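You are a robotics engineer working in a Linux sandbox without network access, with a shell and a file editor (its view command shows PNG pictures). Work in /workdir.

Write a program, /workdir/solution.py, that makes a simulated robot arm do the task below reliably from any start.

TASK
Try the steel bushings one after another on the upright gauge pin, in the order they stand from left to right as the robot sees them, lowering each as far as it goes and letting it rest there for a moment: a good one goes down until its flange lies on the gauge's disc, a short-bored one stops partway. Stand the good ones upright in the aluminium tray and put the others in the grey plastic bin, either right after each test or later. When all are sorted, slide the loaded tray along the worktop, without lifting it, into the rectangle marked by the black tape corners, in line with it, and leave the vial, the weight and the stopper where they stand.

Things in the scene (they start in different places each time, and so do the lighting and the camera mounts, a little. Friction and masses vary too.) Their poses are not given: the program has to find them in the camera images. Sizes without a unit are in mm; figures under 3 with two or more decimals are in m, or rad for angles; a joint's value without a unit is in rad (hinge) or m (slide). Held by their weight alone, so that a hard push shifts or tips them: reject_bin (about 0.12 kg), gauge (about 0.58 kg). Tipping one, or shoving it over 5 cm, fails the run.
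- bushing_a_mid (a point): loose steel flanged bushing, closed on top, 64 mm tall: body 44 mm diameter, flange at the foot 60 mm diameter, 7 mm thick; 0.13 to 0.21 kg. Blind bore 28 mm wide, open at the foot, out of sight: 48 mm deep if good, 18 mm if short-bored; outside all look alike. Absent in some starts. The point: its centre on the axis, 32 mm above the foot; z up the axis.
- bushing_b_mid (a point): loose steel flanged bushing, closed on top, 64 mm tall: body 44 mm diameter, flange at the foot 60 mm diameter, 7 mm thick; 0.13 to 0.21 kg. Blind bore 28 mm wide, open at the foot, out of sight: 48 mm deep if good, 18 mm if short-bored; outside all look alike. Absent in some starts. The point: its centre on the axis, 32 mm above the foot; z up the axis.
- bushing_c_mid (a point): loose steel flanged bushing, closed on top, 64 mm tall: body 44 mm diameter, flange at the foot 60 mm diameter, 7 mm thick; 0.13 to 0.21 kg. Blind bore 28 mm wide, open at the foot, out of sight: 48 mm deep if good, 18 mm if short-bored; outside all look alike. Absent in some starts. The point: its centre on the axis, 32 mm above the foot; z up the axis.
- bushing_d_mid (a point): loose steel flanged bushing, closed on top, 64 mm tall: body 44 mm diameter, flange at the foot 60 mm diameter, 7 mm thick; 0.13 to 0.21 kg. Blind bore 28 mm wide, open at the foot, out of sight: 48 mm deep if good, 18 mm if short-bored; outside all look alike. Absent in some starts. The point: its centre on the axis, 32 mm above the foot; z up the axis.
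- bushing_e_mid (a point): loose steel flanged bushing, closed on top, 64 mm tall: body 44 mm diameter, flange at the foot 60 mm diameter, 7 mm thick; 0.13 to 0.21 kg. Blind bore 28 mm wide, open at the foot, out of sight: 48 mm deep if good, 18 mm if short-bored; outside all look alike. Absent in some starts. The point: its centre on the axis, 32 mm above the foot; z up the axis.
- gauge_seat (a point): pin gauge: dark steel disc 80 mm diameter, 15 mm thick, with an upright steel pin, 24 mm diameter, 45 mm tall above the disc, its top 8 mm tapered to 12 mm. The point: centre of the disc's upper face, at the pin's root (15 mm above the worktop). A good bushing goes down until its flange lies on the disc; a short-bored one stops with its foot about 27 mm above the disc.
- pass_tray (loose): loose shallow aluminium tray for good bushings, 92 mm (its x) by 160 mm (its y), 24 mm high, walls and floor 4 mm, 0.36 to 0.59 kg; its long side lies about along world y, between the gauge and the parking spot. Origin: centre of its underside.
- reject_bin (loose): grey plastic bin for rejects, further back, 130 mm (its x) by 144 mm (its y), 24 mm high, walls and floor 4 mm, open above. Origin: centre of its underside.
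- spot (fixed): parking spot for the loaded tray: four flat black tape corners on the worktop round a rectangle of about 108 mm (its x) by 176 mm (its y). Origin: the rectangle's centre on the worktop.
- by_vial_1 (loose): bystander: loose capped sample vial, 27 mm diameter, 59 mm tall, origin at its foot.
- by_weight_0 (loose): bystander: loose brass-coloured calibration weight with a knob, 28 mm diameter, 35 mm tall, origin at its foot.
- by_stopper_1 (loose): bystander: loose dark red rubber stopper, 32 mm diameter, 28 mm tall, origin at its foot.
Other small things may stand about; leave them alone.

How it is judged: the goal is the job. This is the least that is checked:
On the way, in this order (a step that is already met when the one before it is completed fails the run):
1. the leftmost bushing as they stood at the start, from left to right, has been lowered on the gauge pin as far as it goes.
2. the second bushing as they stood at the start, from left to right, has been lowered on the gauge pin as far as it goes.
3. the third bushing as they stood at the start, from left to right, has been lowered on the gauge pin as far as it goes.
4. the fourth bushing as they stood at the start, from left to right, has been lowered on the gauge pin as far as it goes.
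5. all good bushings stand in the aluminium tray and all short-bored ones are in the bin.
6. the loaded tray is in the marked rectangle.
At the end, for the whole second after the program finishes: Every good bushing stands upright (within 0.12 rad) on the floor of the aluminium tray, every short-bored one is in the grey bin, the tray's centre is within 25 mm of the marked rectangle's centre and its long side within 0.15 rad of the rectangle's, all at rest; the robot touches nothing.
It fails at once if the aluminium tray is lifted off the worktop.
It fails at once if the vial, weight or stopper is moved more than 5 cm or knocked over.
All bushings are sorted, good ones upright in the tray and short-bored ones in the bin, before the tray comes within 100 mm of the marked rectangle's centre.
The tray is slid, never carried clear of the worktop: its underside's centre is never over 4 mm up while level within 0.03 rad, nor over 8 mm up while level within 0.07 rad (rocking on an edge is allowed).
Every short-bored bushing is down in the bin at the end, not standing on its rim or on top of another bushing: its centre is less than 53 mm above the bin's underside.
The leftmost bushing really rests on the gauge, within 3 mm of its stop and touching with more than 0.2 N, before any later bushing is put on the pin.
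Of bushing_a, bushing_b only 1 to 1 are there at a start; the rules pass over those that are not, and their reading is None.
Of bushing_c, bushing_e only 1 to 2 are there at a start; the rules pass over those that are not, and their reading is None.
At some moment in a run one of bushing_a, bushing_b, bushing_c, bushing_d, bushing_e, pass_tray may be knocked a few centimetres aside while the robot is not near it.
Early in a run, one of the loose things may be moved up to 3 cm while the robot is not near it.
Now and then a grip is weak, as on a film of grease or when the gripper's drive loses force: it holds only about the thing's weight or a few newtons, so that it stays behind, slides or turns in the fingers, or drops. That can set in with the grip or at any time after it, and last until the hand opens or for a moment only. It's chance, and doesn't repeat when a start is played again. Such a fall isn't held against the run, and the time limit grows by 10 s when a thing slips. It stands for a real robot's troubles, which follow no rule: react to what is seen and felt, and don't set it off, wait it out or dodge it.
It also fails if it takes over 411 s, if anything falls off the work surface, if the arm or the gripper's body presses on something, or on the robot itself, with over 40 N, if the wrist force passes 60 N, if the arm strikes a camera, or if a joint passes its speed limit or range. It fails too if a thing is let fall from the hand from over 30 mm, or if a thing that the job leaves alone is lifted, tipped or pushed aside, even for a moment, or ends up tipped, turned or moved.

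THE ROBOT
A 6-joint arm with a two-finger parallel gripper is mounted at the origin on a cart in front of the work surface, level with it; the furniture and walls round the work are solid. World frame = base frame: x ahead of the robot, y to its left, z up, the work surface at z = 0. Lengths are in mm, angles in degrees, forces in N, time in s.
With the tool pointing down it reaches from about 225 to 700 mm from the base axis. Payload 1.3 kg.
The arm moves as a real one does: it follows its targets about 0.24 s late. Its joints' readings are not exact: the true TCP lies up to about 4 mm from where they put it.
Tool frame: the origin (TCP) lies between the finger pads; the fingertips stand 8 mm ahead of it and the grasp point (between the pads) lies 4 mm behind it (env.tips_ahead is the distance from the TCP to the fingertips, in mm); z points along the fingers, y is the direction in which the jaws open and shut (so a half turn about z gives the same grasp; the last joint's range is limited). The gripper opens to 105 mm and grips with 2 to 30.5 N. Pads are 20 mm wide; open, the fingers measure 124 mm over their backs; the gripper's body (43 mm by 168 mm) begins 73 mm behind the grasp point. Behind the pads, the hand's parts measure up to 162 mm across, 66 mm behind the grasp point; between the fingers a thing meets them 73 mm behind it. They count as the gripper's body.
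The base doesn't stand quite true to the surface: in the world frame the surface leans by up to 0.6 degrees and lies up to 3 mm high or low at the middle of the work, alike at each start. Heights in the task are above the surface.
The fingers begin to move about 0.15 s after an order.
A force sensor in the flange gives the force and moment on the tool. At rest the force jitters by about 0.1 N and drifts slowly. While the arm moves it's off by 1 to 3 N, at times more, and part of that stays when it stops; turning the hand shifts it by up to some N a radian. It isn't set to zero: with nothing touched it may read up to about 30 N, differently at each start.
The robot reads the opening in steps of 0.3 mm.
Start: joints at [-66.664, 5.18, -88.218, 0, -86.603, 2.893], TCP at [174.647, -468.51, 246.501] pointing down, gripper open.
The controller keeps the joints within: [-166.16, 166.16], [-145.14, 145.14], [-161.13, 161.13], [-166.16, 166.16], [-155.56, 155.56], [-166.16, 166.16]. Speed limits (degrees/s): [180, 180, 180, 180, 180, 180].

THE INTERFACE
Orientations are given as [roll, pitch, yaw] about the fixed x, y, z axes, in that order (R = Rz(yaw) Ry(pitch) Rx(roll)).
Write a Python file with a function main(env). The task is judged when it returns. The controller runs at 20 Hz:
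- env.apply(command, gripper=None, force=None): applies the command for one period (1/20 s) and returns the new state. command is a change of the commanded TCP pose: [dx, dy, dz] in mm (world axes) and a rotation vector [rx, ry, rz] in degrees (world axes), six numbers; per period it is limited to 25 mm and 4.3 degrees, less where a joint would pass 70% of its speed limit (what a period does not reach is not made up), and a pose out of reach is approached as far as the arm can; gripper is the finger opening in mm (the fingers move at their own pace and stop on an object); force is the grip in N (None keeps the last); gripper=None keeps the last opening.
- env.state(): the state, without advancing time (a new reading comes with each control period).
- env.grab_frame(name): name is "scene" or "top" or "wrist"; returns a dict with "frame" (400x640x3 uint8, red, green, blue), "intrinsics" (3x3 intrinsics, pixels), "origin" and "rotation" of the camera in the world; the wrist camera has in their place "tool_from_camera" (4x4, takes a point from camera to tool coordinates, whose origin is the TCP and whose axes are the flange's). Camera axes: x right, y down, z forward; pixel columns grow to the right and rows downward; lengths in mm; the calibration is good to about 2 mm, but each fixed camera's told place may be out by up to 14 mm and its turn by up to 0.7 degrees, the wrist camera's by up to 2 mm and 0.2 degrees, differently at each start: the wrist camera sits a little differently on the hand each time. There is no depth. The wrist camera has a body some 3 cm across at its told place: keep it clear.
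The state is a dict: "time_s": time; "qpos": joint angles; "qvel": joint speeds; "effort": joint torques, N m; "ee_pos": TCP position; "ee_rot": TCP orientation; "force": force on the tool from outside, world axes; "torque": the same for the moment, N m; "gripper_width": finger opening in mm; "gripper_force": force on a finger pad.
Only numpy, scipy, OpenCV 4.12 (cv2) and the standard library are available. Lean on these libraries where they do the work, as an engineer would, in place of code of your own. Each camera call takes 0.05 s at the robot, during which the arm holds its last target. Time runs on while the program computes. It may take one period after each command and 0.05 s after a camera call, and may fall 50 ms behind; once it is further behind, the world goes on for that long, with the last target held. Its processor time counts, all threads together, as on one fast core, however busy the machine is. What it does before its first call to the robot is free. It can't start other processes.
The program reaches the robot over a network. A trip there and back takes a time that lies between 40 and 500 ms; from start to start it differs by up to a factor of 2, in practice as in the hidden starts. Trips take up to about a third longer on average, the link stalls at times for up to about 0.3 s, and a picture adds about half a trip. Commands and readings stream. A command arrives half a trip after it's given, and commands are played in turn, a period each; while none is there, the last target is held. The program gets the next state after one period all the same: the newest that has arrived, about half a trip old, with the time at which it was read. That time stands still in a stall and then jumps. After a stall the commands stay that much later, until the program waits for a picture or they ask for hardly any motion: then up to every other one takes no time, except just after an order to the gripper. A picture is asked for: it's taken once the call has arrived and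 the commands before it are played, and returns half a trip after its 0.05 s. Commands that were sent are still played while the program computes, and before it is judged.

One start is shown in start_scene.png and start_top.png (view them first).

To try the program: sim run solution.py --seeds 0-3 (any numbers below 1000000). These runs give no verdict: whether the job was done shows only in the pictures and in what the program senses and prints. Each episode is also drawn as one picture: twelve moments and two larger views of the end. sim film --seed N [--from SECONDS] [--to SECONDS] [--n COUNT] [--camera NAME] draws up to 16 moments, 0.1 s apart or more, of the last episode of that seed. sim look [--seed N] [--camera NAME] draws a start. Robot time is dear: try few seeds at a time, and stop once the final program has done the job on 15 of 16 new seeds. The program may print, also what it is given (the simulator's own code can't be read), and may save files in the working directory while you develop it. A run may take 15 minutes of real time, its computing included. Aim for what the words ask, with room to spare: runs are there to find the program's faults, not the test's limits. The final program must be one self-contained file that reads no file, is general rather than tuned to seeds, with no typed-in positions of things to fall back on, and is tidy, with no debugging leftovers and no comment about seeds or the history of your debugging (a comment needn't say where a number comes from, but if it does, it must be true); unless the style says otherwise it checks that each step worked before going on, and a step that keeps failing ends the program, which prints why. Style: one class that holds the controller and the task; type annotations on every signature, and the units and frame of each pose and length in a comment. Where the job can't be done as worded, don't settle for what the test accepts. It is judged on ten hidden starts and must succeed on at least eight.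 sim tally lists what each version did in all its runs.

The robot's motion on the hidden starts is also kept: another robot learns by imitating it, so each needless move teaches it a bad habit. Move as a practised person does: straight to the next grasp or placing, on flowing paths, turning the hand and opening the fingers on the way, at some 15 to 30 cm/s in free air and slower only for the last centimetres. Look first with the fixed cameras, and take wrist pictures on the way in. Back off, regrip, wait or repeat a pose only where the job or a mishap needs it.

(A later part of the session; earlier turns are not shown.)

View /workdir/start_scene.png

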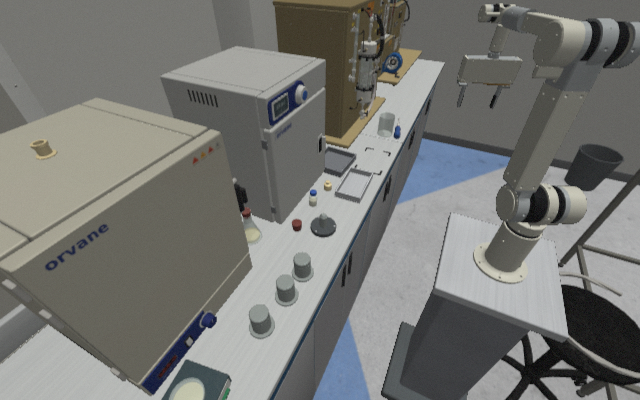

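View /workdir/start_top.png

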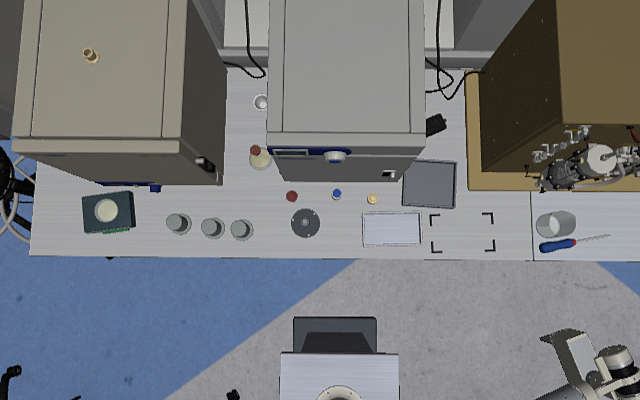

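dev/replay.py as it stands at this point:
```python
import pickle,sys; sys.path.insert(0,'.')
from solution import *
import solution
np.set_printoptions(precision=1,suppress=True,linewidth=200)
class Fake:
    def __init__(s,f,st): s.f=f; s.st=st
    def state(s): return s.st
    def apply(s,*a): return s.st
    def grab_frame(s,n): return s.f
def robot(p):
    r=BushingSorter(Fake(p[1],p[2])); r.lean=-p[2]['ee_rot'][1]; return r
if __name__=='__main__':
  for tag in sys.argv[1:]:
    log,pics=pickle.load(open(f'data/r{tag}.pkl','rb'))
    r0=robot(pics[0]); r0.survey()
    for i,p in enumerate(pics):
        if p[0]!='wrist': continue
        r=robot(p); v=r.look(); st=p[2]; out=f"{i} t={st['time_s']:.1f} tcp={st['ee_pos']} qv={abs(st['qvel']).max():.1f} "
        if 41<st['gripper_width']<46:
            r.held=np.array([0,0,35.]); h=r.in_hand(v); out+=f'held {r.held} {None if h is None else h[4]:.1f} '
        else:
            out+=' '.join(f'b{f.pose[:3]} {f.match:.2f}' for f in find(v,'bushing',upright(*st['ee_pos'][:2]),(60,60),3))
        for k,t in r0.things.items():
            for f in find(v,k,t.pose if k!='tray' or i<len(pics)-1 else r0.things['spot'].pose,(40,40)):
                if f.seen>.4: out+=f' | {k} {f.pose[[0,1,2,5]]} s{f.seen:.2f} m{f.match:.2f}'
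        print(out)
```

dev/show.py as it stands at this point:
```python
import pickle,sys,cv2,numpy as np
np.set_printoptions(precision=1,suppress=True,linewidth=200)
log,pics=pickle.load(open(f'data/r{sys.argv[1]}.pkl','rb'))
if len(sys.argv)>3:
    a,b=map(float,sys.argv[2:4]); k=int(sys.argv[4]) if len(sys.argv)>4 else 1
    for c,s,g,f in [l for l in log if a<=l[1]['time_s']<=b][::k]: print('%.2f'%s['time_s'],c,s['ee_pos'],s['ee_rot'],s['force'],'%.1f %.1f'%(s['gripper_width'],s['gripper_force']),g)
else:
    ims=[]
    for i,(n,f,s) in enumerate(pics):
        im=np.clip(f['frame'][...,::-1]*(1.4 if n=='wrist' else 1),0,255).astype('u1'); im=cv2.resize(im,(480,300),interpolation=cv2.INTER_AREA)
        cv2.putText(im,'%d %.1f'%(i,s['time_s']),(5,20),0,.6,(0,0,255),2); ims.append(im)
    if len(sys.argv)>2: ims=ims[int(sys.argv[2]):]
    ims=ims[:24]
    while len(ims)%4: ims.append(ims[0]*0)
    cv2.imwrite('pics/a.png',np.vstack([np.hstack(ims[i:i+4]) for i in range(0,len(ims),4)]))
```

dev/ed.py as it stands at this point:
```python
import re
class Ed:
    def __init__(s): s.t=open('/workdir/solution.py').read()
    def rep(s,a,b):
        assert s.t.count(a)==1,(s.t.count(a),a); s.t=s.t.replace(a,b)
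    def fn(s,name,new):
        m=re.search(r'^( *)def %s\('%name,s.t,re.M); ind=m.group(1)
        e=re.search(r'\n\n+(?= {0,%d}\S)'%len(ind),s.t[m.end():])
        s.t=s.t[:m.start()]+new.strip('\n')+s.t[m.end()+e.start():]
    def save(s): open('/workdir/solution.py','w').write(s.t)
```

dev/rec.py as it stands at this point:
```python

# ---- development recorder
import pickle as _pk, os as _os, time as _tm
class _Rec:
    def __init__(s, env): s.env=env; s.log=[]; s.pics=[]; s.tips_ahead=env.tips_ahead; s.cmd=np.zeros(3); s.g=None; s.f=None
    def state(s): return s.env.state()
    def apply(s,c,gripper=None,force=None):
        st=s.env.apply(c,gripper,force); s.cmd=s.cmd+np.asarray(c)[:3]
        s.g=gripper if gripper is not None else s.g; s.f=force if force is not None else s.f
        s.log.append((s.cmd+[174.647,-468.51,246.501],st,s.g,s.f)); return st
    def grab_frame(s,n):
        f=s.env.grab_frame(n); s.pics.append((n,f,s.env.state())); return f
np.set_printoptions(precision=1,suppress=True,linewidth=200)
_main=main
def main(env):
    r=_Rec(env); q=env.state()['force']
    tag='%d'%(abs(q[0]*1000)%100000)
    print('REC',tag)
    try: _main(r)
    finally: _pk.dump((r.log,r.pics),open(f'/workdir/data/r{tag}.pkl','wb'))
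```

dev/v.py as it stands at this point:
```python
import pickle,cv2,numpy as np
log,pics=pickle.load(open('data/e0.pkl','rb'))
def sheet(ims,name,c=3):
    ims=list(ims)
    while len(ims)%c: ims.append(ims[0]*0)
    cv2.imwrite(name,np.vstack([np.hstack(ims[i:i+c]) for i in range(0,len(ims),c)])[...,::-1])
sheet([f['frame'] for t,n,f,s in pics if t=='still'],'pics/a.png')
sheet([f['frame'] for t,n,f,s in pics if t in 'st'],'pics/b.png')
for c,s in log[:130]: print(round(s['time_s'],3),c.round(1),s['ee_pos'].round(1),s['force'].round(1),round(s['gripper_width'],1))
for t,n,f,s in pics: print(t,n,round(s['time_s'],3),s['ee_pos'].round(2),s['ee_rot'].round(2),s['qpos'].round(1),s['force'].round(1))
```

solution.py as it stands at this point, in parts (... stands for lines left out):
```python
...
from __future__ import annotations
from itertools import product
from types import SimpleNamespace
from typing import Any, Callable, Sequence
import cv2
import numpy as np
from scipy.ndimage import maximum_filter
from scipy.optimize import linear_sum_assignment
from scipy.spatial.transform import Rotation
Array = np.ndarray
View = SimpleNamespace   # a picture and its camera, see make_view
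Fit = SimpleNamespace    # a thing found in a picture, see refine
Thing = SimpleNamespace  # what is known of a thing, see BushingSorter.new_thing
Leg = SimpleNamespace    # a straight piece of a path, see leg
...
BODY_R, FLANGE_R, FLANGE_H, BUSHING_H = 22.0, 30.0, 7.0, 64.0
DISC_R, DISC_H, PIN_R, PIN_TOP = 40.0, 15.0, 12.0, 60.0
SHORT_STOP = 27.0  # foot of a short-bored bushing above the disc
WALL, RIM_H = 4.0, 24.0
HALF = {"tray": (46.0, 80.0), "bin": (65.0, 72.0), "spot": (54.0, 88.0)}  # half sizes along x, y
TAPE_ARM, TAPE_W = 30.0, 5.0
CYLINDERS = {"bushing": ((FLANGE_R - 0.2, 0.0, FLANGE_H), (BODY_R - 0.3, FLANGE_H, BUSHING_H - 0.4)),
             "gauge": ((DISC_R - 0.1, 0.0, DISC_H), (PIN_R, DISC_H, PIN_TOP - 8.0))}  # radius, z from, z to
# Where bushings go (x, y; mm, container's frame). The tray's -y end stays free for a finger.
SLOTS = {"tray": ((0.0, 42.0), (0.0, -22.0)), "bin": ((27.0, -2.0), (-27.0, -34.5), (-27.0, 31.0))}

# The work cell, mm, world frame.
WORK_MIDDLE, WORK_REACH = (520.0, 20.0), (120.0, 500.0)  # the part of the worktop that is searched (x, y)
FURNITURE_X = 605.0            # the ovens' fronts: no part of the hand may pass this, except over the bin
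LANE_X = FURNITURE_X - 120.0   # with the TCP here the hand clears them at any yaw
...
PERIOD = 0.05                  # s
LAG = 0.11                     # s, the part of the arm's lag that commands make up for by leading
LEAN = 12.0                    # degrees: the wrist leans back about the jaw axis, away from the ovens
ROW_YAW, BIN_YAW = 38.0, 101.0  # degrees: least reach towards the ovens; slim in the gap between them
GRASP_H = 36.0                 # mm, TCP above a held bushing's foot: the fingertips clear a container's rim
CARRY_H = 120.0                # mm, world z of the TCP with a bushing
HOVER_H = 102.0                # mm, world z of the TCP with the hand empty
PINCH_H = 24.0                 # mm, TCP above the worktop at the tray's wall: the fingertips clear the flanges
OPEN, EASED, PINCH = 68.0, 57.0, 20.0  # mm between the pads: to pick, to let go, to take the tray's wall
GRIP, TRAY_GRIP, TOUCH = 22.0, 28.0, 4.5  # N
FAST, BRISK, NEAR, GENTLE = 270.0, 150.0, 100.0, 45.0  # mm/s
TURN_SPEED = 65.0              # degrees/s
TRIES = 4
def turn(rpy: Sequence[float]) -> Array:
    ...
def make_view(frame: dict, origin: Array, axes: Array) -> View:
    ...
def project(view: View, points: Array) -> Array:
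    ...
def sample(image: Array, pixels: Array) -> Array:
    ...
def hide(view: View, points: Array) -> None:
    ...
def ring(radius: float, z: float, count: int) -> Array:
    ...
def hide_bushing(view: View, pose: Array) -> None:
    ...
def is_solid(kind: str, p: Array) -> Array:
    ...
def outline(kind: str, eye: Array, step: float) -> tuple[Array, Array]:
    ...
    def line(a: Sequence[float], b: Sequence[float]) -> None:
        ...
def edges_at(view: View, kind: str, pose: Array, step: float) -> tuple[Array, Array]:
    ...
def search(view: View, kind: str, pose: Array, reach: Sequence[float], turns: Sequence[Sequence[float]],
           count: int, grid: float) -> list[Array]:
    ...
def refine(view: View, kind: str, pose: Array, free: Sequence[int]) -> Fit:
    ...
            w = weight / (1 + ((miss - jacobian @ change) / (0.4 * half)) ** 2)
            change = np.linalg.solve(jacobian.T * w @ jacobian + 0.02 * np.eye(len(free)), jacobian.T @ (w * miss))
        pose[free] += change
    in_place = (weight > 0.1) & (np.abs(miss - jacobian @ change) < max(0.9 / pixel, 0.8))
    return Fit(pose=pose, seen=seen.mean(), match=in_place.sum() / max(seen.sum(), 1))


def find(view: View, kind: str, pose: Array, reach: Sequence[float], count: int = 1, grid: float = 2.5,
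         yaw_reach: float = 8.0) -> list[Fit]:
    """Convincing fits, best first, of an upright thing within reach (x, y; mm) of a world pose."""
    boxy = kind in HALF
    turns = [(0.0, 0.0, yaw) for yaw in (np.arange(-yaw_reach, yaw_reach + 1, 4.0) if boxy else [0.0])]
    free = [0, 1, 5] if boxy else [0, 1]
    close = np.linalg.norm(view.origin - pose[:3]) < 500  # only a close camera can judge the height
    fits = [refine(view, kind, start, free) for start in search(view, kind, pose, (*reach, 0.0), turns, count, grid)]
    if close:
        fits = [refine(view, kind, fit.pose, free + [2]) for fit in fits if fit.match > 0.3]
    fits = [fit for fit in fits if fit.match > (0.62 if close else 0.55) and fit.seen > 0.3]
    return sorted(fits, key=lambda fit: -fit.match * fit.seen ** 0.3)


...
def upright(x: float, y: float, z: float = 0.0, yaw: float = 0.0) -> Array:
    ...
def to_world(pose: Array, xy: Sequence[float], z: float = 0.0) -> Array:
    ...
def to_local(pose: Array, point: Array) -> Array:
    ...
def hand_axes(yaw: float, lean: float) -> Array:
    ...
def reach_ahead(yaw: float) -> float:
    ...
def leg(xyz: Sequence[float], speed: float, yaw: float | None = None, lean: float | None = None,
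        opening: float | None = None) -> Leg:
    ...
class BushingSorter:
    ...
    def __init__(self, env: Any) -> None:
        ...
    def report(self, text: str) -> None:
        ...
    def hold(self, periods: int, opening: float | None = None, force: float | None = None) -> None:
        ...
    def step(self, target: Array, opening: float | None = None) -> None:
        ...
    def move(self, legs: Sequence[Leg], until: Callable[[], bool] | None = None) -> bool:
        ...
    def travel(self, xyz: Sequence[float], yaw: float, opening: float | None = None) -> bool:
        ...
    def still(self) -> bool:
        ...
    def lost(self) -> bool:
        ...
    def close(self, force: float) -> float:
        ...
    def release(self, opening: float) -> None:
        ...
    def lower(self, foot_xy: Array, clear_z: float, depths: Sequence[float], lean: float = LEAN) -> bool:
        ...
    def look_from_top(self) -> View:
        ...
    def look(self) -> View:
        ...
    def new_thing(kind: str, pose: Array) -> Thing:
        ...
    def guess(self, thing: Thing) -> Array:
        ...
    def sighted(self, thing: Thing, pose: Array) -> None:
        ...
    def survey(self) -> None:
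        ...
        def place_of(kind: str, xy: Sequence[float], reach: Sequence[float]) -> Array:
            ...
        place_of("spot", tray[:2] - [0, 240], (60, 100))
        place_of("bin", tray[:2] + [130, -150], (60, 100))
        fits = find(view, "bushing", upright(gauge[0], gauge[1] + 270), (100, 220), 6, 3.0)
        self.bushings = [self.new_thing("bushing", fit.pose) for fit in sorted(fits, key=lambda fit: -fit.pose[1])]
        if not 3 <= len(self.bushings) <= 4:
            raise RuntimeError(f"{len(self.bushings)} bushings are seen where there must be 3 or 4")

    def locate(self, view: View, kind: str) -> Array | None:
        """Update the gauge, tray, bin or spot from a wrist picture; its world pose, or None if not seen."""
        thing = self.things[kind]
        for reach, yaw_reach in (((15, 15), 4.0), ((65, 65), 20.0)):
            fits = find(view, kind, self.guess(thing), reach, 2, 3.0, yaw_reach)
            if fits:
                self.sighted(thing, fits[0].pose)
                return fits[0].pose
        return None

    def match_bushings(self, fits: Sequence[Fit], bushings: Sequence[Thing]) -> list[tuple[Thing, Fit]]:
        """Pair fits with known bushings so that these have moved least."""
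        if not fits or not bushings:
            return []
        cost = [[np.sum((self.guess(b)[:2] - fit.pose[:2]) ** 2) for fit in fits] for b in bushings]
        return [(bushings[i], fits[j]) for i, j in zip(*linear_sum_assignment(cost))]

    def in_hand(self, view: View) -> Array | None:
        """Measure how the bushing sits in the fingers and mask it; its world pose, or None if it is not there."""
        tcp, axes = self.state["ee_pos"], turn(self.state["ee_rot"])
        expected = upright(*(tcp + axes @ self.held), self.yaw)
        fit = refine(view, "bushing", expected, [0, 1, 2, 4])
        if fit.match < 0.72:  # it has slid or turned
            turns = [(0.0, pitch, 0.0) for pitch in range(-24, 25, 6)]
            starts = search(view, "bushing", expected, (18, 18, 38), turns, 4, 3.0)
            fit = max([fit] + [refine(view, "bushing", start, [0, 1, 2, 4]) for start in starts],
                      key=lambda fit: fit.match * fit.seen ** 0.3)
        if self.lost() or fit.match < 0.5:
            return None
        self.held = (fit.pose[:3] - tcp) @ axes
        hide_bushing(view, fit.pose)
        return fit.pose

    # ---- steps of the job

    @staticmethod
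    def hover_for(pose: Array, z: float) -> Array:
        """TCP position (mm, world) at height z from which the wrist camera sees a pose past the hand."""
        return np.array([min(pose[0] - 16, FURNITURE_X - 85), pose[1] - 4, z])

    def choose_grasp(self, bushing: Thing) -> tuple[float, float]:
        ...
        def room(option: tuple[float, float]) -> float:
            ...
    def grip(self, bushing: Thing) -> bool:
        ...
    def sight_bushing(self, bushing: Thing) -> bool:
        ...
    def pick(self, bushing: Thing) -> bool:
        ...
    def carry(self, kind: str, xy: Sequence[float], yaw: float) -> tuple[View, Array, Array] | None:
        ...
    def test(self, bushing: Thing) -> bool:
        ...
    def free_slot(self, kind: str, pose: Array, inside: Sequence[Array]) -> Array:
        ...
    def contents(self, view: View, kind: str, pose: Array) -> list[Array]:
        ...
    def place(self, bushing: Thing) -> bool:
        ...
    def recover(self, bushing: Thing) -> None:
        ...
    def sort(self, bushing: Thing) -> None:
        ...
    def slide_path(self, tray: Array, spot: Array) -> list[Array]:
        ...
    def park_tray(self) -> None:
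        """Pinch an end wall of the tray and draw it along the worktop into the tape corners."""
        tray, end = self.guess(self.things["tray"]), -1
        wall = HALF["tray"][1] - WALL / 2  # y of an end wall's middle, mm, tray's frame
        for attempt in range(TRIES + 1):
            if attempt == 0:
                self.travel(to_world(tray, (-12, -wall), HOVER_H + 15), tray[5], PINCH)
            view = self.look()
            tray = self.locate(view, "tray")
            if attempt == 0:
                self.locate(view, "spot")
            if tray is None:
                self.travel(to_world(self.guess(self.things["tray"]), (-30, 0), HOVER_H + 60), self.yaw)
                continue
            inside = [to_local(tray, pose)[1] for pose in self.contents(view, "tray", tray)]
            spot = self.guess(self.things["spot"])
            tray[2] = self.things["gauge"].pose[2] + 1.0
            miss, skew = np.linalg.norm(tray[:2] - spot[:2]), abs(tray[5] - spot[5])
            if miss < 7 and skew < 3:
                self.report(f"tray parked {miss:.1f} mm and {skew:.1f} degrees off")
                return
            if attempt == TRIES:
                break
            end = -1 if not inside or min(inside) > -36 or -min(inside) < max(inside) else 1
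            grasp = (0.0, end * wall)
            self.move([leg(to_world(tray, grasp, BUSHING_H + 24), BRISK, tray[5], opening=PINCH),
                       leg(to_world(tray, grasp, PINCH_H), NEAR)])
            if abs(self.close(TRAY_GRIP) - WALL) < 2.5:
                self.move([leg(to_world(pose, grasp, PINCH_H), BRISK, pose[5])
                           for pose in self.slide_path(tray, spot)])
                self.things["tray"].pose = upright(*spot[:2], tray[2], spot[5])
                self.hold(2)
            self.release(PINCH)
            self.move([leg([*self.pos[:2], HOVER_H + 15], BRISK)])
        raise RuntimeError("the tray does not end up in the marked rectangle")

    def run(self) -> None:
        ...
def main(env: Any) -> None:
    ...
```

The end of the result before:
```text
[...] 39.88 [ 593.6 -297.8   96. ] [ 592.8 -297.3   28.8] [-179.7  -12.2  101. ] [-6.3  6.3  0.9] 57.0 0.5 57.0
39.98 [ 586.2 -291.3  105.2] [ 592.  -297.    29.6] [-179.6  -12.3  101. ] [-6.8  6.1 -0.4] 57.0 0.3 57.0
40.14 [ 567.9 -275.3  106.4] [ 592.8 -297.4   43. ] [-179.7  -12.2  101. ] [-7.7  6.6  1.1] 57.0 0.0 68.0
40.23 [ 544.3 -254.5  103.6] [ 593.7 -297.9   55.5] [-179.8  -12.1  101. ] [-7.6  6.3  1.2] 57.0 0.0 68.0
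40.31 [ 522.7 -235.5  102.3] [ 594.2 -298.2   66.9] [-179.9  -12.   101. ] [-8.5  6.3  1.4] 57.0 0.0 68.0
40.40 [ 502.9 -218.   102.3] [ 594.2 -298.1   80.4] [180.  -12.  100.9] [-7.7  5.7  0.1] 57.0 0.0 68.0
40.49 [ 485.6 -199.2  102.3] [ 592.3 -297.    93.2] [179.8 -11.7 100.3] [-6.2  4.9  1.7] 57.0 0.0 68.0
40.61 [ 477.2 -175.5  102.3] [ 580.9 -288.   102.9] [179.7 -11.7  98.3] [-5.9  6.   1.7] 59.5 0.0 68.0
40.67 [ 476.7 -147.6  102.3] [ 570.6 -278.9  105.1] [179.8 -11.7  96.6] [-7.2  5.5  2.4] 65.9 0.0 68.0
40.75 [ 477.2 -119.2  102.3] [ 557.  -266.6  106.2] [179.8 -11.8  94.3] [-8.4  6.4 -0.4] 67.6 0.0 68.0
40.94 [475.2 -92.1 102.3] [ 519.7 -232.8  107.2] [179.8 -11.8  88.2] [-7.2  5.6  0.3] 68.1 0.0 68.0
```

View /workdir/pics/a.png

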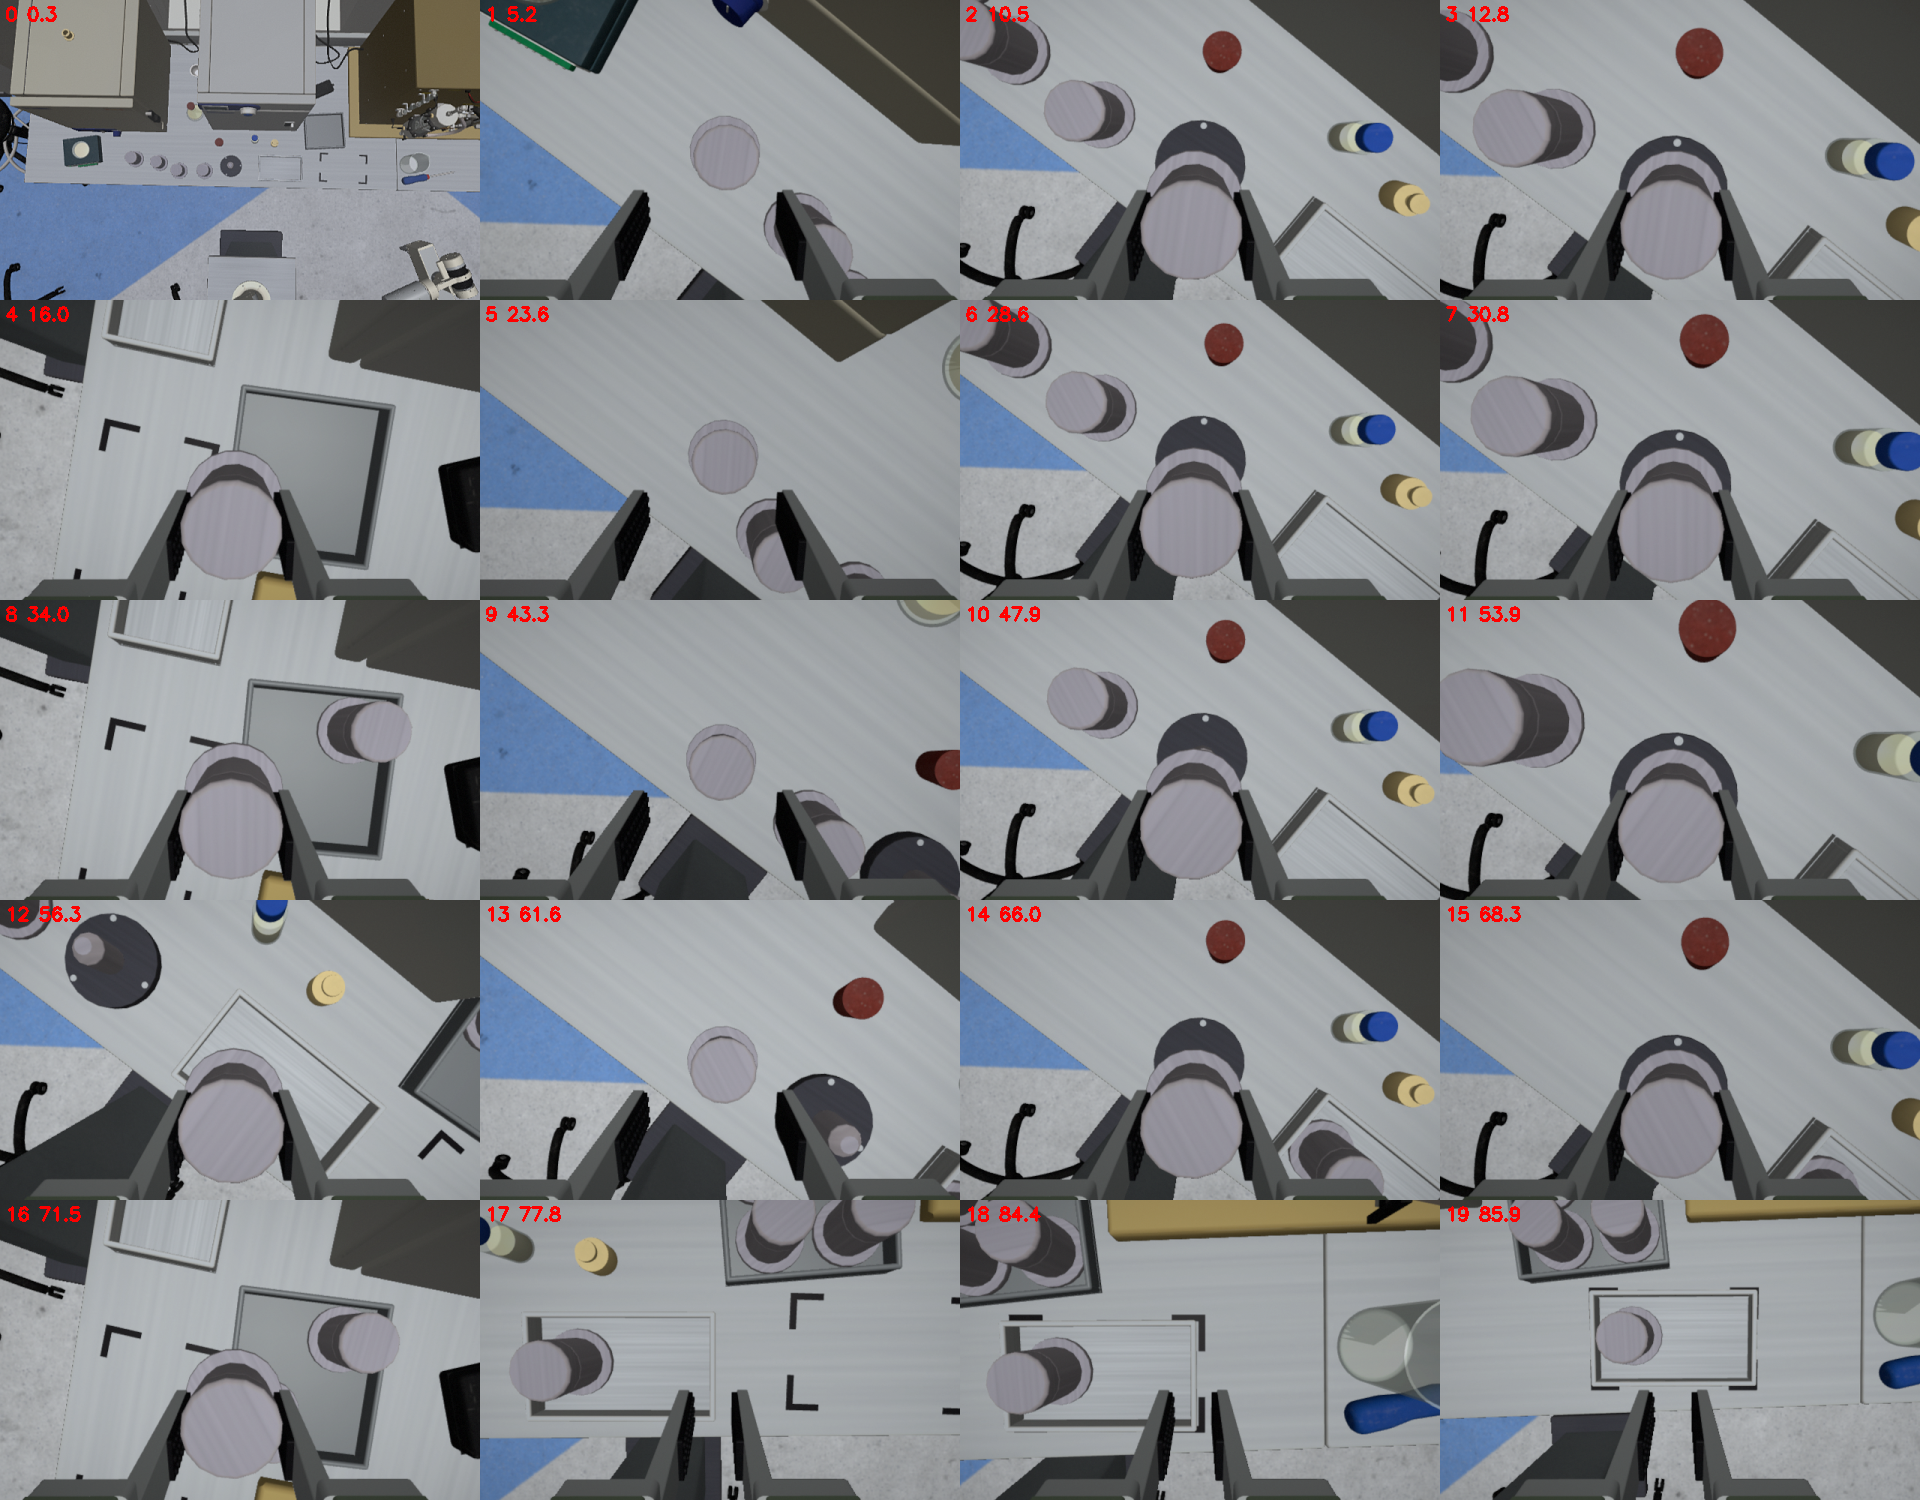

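```bash
cd /workdir; cat > dev/t2.py <<'E'

def main(env):
    r=BushingSorter(env); r.survey(); b=r.bushings[-1]
    for h,dl,dx in ((36,0,0),(20,0,3),(56,0,-3),(66,0,0),(40,14,0),(45,-12,4)):
        r.sight_bushing(b); foot=b.pose[:3].copy(); r.clear_z=90
        t=foot+[dx*.79,dx*.62,h]
        r.move([leg([*t[:2],90],100,ROW_YAW,LEAN+dl),leg(t,100)]); r.grip(b); held=r.held.copy()
        g=r.guess(r.things['gauge'])
        r.move([leg([*t[:2],h+90],150),leg([g[0]-10,g[1],h+90],200,lean=LEAN)]); r.look(); print('truth',len(env.pics)-1,held.round(1).tolist(),dl)
        r.move([leg([*t[:2],h+90],200,lean=LEAN+dl),leg(t+[0,0,10],150),leg(t-[0,0,1],40)]); r.hold(4); r.release(OPEN)
E
cat solution.py dev/t2.py dev/rec.py > dev/run1.py; sim run dev/run1.py --seeds 9
cat > dev/d1.py <<'E'
import sys; sys.path.insert(0,'dev')
from replay import *
log,pics=pickle.load(open('data/r4283.pkl','rb'))
r=robot(pics[18]);v=r.look()
for z in (-2.5,0,2):
  p=upright(477.7,-336.6,z,-2.1)
  for s in search(v,'tray',p,(15,15,0),[(0,0,y) for y in (-4,0,4)],2,3.):
    a=refine(v,'tray',s,[0,1,5]);b=refine(v,'tray',a.pose,[0,1,2,5]);print(s,a,b)
r=robot(pics[3]);v=r.look();st=pics[3][2]
e=upright(*(st['ee_pos']+turn(st['ee_rot'])@[0,0,35]),38)
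print(refine(v,'bushing',e,[0,1,2,4]))
for s in search(v,'bushing',e,(18,18,38),[(0,p,0) for p in range(-24,25,6)],4,3.): print(s,refine(v,'bushing',s,[0,1,2,4]))
E
python3 dev/d1.py; python3 dev/show.py 4283 17.3 20.3 2 | cut -c1-120
```

```text
seed 9: ran (66.1 s, 0.24 s of it while the program computed)
  peaks (forces smoothed over 0.04 s; joint_speed as a share of its limit): {'wrist_N': 2.74, 'joint_speed': 0.3}
  printed:
    REC 4429
    truth 2 [-7.5, -0.0, 35.2] 0
    truth 4 [-7.1, 0.0, 18.9] 0
    truth 6 [-8.7, -0.0, 55.4] 0
    truth 8 [-13.7, -0.0, 64.6] 0
    truth 10 [-17.5, -0.0, 36.0] 14
    truth 12 [-4.0, 0.0, 45.0] -12
seed 9 drawn, picture: /workdir/pics/film_22_9.png
1 run
[ 477.7 -336.6   -2.5    0.     0.    -2.1] namespace(pose=array([ 477.2, -336.6,   -2.5,    0. ,    0. ,   -2.3]), seen=np.float64(0.9170506912442397), match=np.float64(0.5653266331658291)) namespace(pose=array([ 477.4, -336.7,   -2.3,    0. ,    0. ,   -2.2]), seen=np.float64(0.9170506912442397), match=np.float64(0.5301507537688442))
[ 477.7 -336.6    0.     0.     0.    -2.1] namespace(pose=array([ 478.4, -336.5,    0. ,    0. ,    0. ,   -1.9]), seen=np.float64(0.9216589861751152), match=np.float64(0.615)) namespace(pose=array([ 479.2, -336.7,    2.9,    0. ,    0. ,   -2.2]), seen=np.float64(0.9170506912442397), match=np.float64(0.7738693467336684))
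[ 477.7 -336.6    2.     0.     0.    -2.1] namespace(pose=array([ 478.8, -336.2,    2. ,    0. ,    0. ,   -2.1]), seen=np.float64(0.9193548387096774), match=np.float64(0.7844611528822055)) namespace(pose=array([ 478.9, -336.4,    2.3,    0. ,    0. ,   -2.1]), seen=np.float64(0.9193548387096774), match=np.float64(0.7468671679197995))
namespace(pose=array([489.6,  86.4,  56.5,   0. ,  -0.5,  38. ]), seen=np.float64(0.7476635514018691), match=np.float64(0.8125))
[482.   80.5  39.4   0.    0.   38. ] namespace(pose=array([481.7,  80.2,  40.1,   0. ,   0.7,  38. ]), seen=np.float64(0.7192982456140351), match=np.float64(1.0))
17.39 [ 641.3 -263.    64.3] [ 634.1 -265.9  112.1] [180.  -11.9 101. ] [-7.6  7.2 -0.9] 43.6 22.0 0.0
17.48 [ 641.3 -263.    54.7] [ 638.5 -265.   109.8] [180.  -11.9 101. ] [-7.5  6.5 -1.6] 43.6 22.0 0.0
17.57 [ 641.3 -263.    46. ] [ 640.8 -264.   105.6] [-179.9  -12.   101. ] [-7.2  6.4 -1.1] 43.6 22.0 0.0
17.68 [ 641.3 -263.    40. ] [ 643.2 -264.2   99.2] [179.8 -11.8 100.9] [-8.3  6.1 -1.2] 43.6 22.0 0.0
17.77 [ 641.3 -263.    36.7] [ 643.1 -264.    91.2] [179.8 -11.8 101. ] [-7.   7.   0.2] 43.6 22.0 0.0
17.83 [ 641.3 -263.    34.2] [ 642.5 -263.7   84.2] [179.9 -11.9 101. ] [-7.3  6.3 -0.8] 43.6 22.0 0.0
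17.93 [ 641.3 -263.    32.9] [ 641.9 -263.4   73.7] [180. -12. 101.] [-7.8  5.6 -0.9] 43.6 22.0 0.0
18.02 [ 641.3 -263.    33.4] [ 641.6 -263.3   65.4] [180. -12. 101.] [-8.1  6.5 -0.8] 43.6 22.0 0.0
18.17 [ 641.3 -263.    34. ] [ 641.4 -263.2   51.9] [-180.  -12.  101.] [-8.   5.2 -0.4] 43.6 22.0 0.0
18.29 [ 641.3 -263.    34.1] [ 641.2 -263.1   43.7] [-180.  -12.  101.] [-7.4  6.1 -0.5] 43.6 22.0 0.0
18.38 [ 641.3 -263.    34.1] [ 641.3 -263.1   39.9] [-180.  -12.  101.] [-7.9  6.1 -0.9] 43.6 22.0 0.0
18.46 [ 641.3 -263.    34.1] [ 641.4 -263.2   38.5] [180. -12. 101.] [-9.7  7.   5.3] 43.6 22.0 0.0
18.55 [ 641.3 -263.    34.1] [ 642.3 -263.6   38.5] [179.8 -11.9 101. ] [-9.1  6.9  7.3] 43.6 22.0 0.0
18.63 [ 641.3 -263.    38.4] [ 642.5 -263.7   38.6] [179.8 -11.8 101. ] [-9.9  6.9  7.9] 43.6 22.0 57.0
18.72 [ 641.3 -263.    38.4] [ 642.6 -263.8   38.6] [179.8 -11.8 101. ] [-9.5  6.8  8.1] 43.6 22.0 57.0
18.89 [ 641.3 -263.    38.4] [ 642.7 -263.8   38.6] [179.7 -11.8 101. ] [-10.1   7.    8.2] 43.6 22.0 57.0
18.98 [ 641.3 -263.    38.4] [ 642.7 -263.8   38.6] [179.7 -11.8 101. ] [-10.    7.    8.2] 43.6 22.0 57.0
19.08 [ 641.3 -263.    38.4] [ 642.7 -263.7   38.3] [179.8 -11.8 101. ] [-7.3  5.9  2.3] 45.0 0.0 57.0
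19.18 [ 641.3 -263.    38.5] [ 642.2 -263.3   37.6] [179.8 -11.9 101. ] [-7.5  6.5  1.3] 55.3 0.0 57.0
19.28 [ 641.3 -263.    39.3] [ 641.8 -263.1   37.7] [179.9 -12.  101. ] [-7.   6.4  1.4] 56.7 0.0 57.0
19.38 [ 641.3 -263.    41.6] [ 641.5 -263.    37.7] [180. -12. 101.] [-6.7  6.4  1.2] 57.0 0.0 57.0
19.49 [ 641.3 -263.    46.2] [ 641.4 -262.9   37.7] [180. -12. 101.] [-7.   6.1  1.4] 57.0 0.0 57.0
19.58 [ 641.3 -263.    56.7] [ 641.3 -262.8   37.7] [-180.  -12.  101.] [-7.   5.9  1.4] 57.0 0.0 57.0
19.69 [ 641.3 -263.    72.5] [ 641.  -262.7   37.8] [-179.9  -12.1  101. ] [-7.1  6.1  1.5] 57.0 0.0 57.0
19.78 [ 641.3 -263.    89. ] [ 640.6 -262.5   37.9] [-179.8  -12.1  101. ] [-6.7  6.2  1.5] 57.0 0.0 57.0
19.87 [ 637.7 -261.8  101.6] [ 639.7 -262.1   38. ] [-179.7  -12.2  101. ] [-6.4  6.4  1.1] 57.0 0.0 57.0
19.98 [ 622.  -256.3  106.6] [ 638.7 -261.6   42.4] [-179.5  -12.4  100.9] [-8.   7.1  0.5] 57.0 0.0 57.0
20.04 [ 595.3 -247.1  105. ] [ 639.2 -261.8   48.6] [-179.6  -12.3  100.9] [-7.5  7.3  1.3] 57.0 0.0 68.0
20.15 [ 567.3 -237.4  102.6] [ 640.8 -262.4   62.1] [-179.9  -12.1  101. ] [-7.3  7.3  1.5] 57.0 0.0 68.0
20.15 [ 542.7 -228.9  102.3] [ 640.8 -262.4   62.1] [-179.9  -12.1  101. ] [-7.3  7.3  1.5] 57.0 0.0 68.0
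```

```bash
cd /workdir; cat > dev/p2.py <<'E'
from ed import Ed
e=Ed()
e.rep("(DISC_R - 0.1, 0.0, DISC_H)","(DISC_R - 0.4, 0.0, DISC_H)")
e.fn('in_hand','''
    def in_hand(self, view: View) -> Array | None:
        """Measure how the bushing sits in the fingers and mask it; its world pose, or None if it is not there."""
        tcp, axes = self.state["ee_pos"], turn(self.state["ee_rot"])
        free = [0, 1, 2, 4]  # with the hand's yaw, its pitch is the turn about the jaw axis
        fits = [refine(view, "bushing", upright(*(tcp + axes @ self.held), self.yaw), free)]
        if fits[0].match < 0.93:  # it has slid or turned
            for pitch in range(-24, 25, 6):
                middle = upright(*(tcp - turn([0, pitch, self.yaw]) @ [0, 0, GRASP_H + 8]), self.yaw)
                start = search(view, "bushing", middle, (9, 9, 30), [(0.0, pitch, 0.0)], 1, 3.0)[0]
                fits.append(refine(view, "bushing", start, free))
        fit = max(fits, key=merit)
        if self.lost() or fit.match < 0.65:
            return None
        self.held = (fit.pose[:3] - tcp) @ axes
        hide_bushing(view, fit.pose)
        return fit.pose
''')
e.rep('''def find(view''','''def merit(fit: Fit) -> float:
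    """Rank of a fit: mostly how well it matches, a little how much of it is in view."""
    return fit.match * fit.seen ** 0.3


def find(view''')
e.rep('''    fits = [fit for fit in fits if fit.match > (0.62 if close else 0.55) and fit.seen > 0.3]
    return sorted(fits, key=lambda fit: -fit.match * fit.seen ** 0.3)''','''    return sorted((fit for fit in fits if fit.match > 0.55 and fit.seen > 0.3), key=merit, reverse=True)''')
e.fn('locate','''
    def locate(self, view: View, kind: str) -> Array | None:
        """Update the gauge, tray, bin or spot from a wrist picture; its world pose, or None if not seen."""
        guess = self.guess(self.things[kind])
        fits = find(view, kind, guess, (15, 15), 1, 3.0, 4.0)
        if not fits or fits[0].match < 0.85:  # it may have been moved
            fits += find(view, kind, guess, (60, 60), 3, 3.0, 20.0)
        if not fits:
            return None
        self.sighted(self.things[kind], max(fits, key=merit).pose)
        return self.things[kind].pose
''')
e.rep('''            tray[2] = self.things["gauge"].pose[2] + 1.0
''','')
e.save()
E
PYTHONPATH=dev python3 dev/p2.py; cat > dev/d2.py <<'E'
import sys,time; sys.path.insert(0,'dev')
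from replay import *
cv2.setNumThreads(1)
for tag in sys.argv[1:]:
  log,pics=pickle.load(open(f'data/r{tag}.pkl','rb'))
  for i,p in enumerate(pics):
    if p[0]=='wrist' and 41<p[2]['gripper_width']<46:
        out=f'{tag} {i}'
        for prior in ([-7.5,0,35.2],[-3,0,31]):
            r=robot(p);v=r.look();r.held=np.array(prior);st=p[2]
            m0=refine(v,'bushing',upright(*(st['ee_pos']+turn(st['ee_rot'])@r.held),r.yaw),[0,1,2,4]).match
            t=time.process_time();h=r.in_hand(v);t=time.process_time()-t
            m=refine(r.look(),'bushing',h,[0]).match if h is not None else 0
            out+=f' | {m0:.2f} {r.held} {h[4] if h is not None else 99:.1f} m{m:.2f} {t:.2f}s'
        print(out)
E
python3 dev/d2.py 4429 4283 2457
```

```text
4429 2 | 0.98 [-8.2  1.2 35.2] 0.4 m0.98 0.02s | 0.99 [-8.2  1.2 35.2] 0.4 m0.99 0.02s
4429 4 | 0.23 [-8.1  1.2 19.8] 0.6 m1.00 0.30s | 0.20 [-8.1  1.2 19.8] 0.6 m1.00 0.29s
4429 6 | 0.20 [-9.5  1.4 56.3] 0.5 m1.00 0.30s | 1.00 [-9.5  1.4 56.3] 0.6 m1.00 0.02s
4429 8 | 0.49 [-14.8   1.4  65.7] 0.5 m0.99 0.26s | 0.56 [-14.8   1.4  65.7] 0.5 m0.99 0.27s
4429 10 | 0.32 [-18.1   1.3  37.7] 13.8 m0.96 0.27s | 0.40 [-18.1   1.3  37.7] 13.8 m0.96 0.27s
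4429 12 | 0.94 [-10.1   1.7  38.6] -0.7 m0.94 0.02s | 0.85 [-10.1   1.7  38.6] -0.8 m0.95 0.26s
4283 2 | 0.99 [-9.   1.2 35.5] 0.8 m0.99 0.02s | 0.96 [-8.3  1.3 32.4] 2.8 m0.96 0.02s
4283 3 | 1.00 [-9.1  1.1 35.3] 0.7 m1.00 0.02s | 0.96 [-8.4  1.3 32.2] 2.7 m0.96 0.02s
4283 4 | 1.00 [-8.9  1.  35.6] 0.8 m1.00 0.02s | 0.96 [-8.3  1.1 32.4] 2.9 m0.97 0.02s
4283 6 | 1.00 [-6.9  1.2 34.7] 0.3 m1.00 0.02s | 1.00 [-6.9  1.2 34.7] 0.3 m1.00 0.02s
4283 7 | 0.98 [-5.7  1.2 30.9] 0.2 m0.98 0.01s | 0.98 [-5.7  1.2 30.9] 0.2 m0.98 0.02s
4283 8 | 0.99 [-3.2  1.  33.6] -2.8 m0.99 0.02s | 0.98 [-2.6  1.  29.6] 0.1 m0.98 0.02s
4283 10 | 1.00 [-7.6  1.2 34.5] 0.4 m1.00 0.02s | 1.00 [-7.6  1.2 34.5] 0.4 m1.00 0.02s
4283 11 | 0.99 [-6.4  1.2 30.5] 0.8 m1.00 0.02s | 1.00 [-6.4  1.2 30.5] 0.8 m1.00 0.02s
4283 12 | 1.00 [-5.8  1.3 30.2] 0.5 m1.00 0.02s | 0.99 [-5.8  1.3 30.3] 0.4 m1.00 0.02s
4283 14 | 1.00 [-8.1  1.3 35.3] 0.8 m1.00 0.01s | 0.99 [-8.1  1.3 35.2] 0.8 m1.00 0.02s
4283 15 | 0.99 [-8.2  1.2 34.9] 0.8 m0.99 0.02s | 0.99 [-8.2  1.1 34.9] 0.8 m0.99 0.02s
4283 16 | 1.00 [-8.2  0.9 35.5] 0.9 m0.99 0.02s | 0.99 [-8.2  0.9 35.5] 0.9 m0.99 0.02s
2457 2 | 1.00 [-9.   0.  35.1] 0.9 m1.00 0.02s | 0.96 [-8.1  0.1 31.2] 3.3 m0.95 0.02s
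2457 3 | 1.00 [-9.2 -0.  35. ] 1.0 m1.00 0.01s | 0.99 [-8.5  0.1 31.9] 2.9 m0.99 0.02s
2457 4 | 0.98 [-8.4  0.1 34.9] 0.6 m0.98 0.02s | 0.94 [-7.8  0.2 31.8] 2.6 m0.94 0.02s
2457 6 | 1.00 [-8.6  0.  35.2] 0.9 m1.00 0.02s | 0.97 [-7.9  0.1 32.1] 3.0 m0.97 0.02s
2457 7 | 1.00 [-8.8 -0.  35.3] 1.0 m1.00 0.02s | 0.96 [-8.1  0.  32.2] 2.9 m0.96 0.02s
2457 8 | 0.99 [-8.1  0.  35.3] 0.6 m0.99 0.02s | 0.97 [-7.3  0.2 32.1] 2.6 m0.97 0.02s
2457 10 | 1.00 [-7.8  0.  34.2] 0.9 m1.00 0.01s | 1.00 [-7.8  0.  34.3] 0.9 m1.00 0.02s
2457 11 | 1.00 [-8.  -0.  34.3] 0.9 m1.00 0.02s | 0.97 [-7.4  0.1 31.6] 2.6 m0.97 0.02s
2457 12 | 1.00 [-7.2  0.1 34.1] 0.5 m0.99 0.02s | 1.00 [-7.2  0.1 34.1] 0.5 m1.00 0.02s
2457 14 | 1.00 [-8.3 -0.  35.2] 0.9 m1.00 0.02s | 1.00 [-8.3 -0.  35.2] 0.9 m1.00 0.02s
2457 15 | 1.00 [-8.5 -0.1 35.3] 0.9 m1.00 0.02s | 0.99 [-7.9  0.1 32.3] 2.8 m0.99 0.02s
2457 16 | 0.99 [-7.7  0.  35.3] 0.5 m0.98 0.02s | 0.99 [-7.7  0.  35.3] 0.5 m0.99 0.02s
```

```bash
cd /workdir; cat > dev/d3.py <<'E'
import sys,time; sys.path.insert(0,'dev')
from replay import *
ims=[]
for tag,i,prior,pitch in (('4429',12,[-4,1,45],-12),('4429',12,[-7.5,0,35],0),('4283',8,[-7.5,0,35],0),('4283',8,[-3,0,31],0),('2457',2,[-7.5,0,35],0),('2457',2,[-3,0,31],0)):
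    log,pics=pickle.load(open(f'data/r{tag}.pkl','rb'));p=pics[i];st=p[2]
    r=robot(p);v=r.look();e=upright(*(st['ee_pos']+turn(st['ee_rot'])@prior),r.yaw);e[4]=pitch
    f=refine(v,'bushing',e,[0,1,2,4]);print(f,(f.pose[:3]-st['ee_pos'])@turn(st['ee_rot']))
    fr=np.clip(p[1]['frame'][...,::-1]*1.4,0,255).astype('u1');S=3
    fr[...,1]+=v.hidden*25
    im=cv2.resize(fr,None,fx=S,fy=S,interpolation=cv2.INTER_CUBIC)
    q,_=edges_at(v,'bushing',f.pose,3.)
    for q in project(v,q@turn(f.pose[3:]).T+f.pose[:3]): cv2.circle(im,tuple(int(round(x)) for x in (q+.5)*S-.5),1,(0,0,255),-1)
    ims.append(im[160*S:400*S,210*S:410*S])
cv2.imwrite('pics/a.png',np.vstack([np.hstack(ims[0::2]),np.hstack(ims[1::2])]))
E
python3 dev/d3.py
```

View /workdir/pics/a.png

```text
namespace(pose=array([502.6,  93. ,  90.1,   0. ,  -4.8,  38. ]), seen=np.float64(0.6626506024096386), match=np.float64(0.9454545454545454)) [-10.9   1.4  44. ]
namespace(pose=array([502.4,  92.6,  95.6,   0. ,  -0.8,  38. ]), seen=np.float64(0.6387096774193548), match=np.float64(0.9494949494949495)) [-10.1   1.7  38.6]
namespace(pose=array([ 550.9, -271.6,   88. ,    0. ,   -2.9,  101. ]), seen=np.float64(0.6602564102564102), match=np.float64(0.9902912621359223)) [-3.2  1.1 33.6]
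namespace(pose=array([ 551. , -271.8,   92.1,    0. ,    0.1,  101. ]), seen=np.float64(0.7410714285714286), match=np.float64(0.9759036144578314)) [-2.6  1.  29.6]
namespace(pose=array([484.5,  67. ,  84.5,   0. ,   0.9,  38. ]), seen=np.float64(0.7280701754385965), match=np.float64(1.0)) [-9.   0.  35.1]
namespace(pose=array([484.6,  67. ,  88.5,   0. ,   3.3,  38. ]), seen=np.float64(0.7115384615384616), match=np.float64(0.9594594594594594)) [-8.1  0.1 31.2]
```

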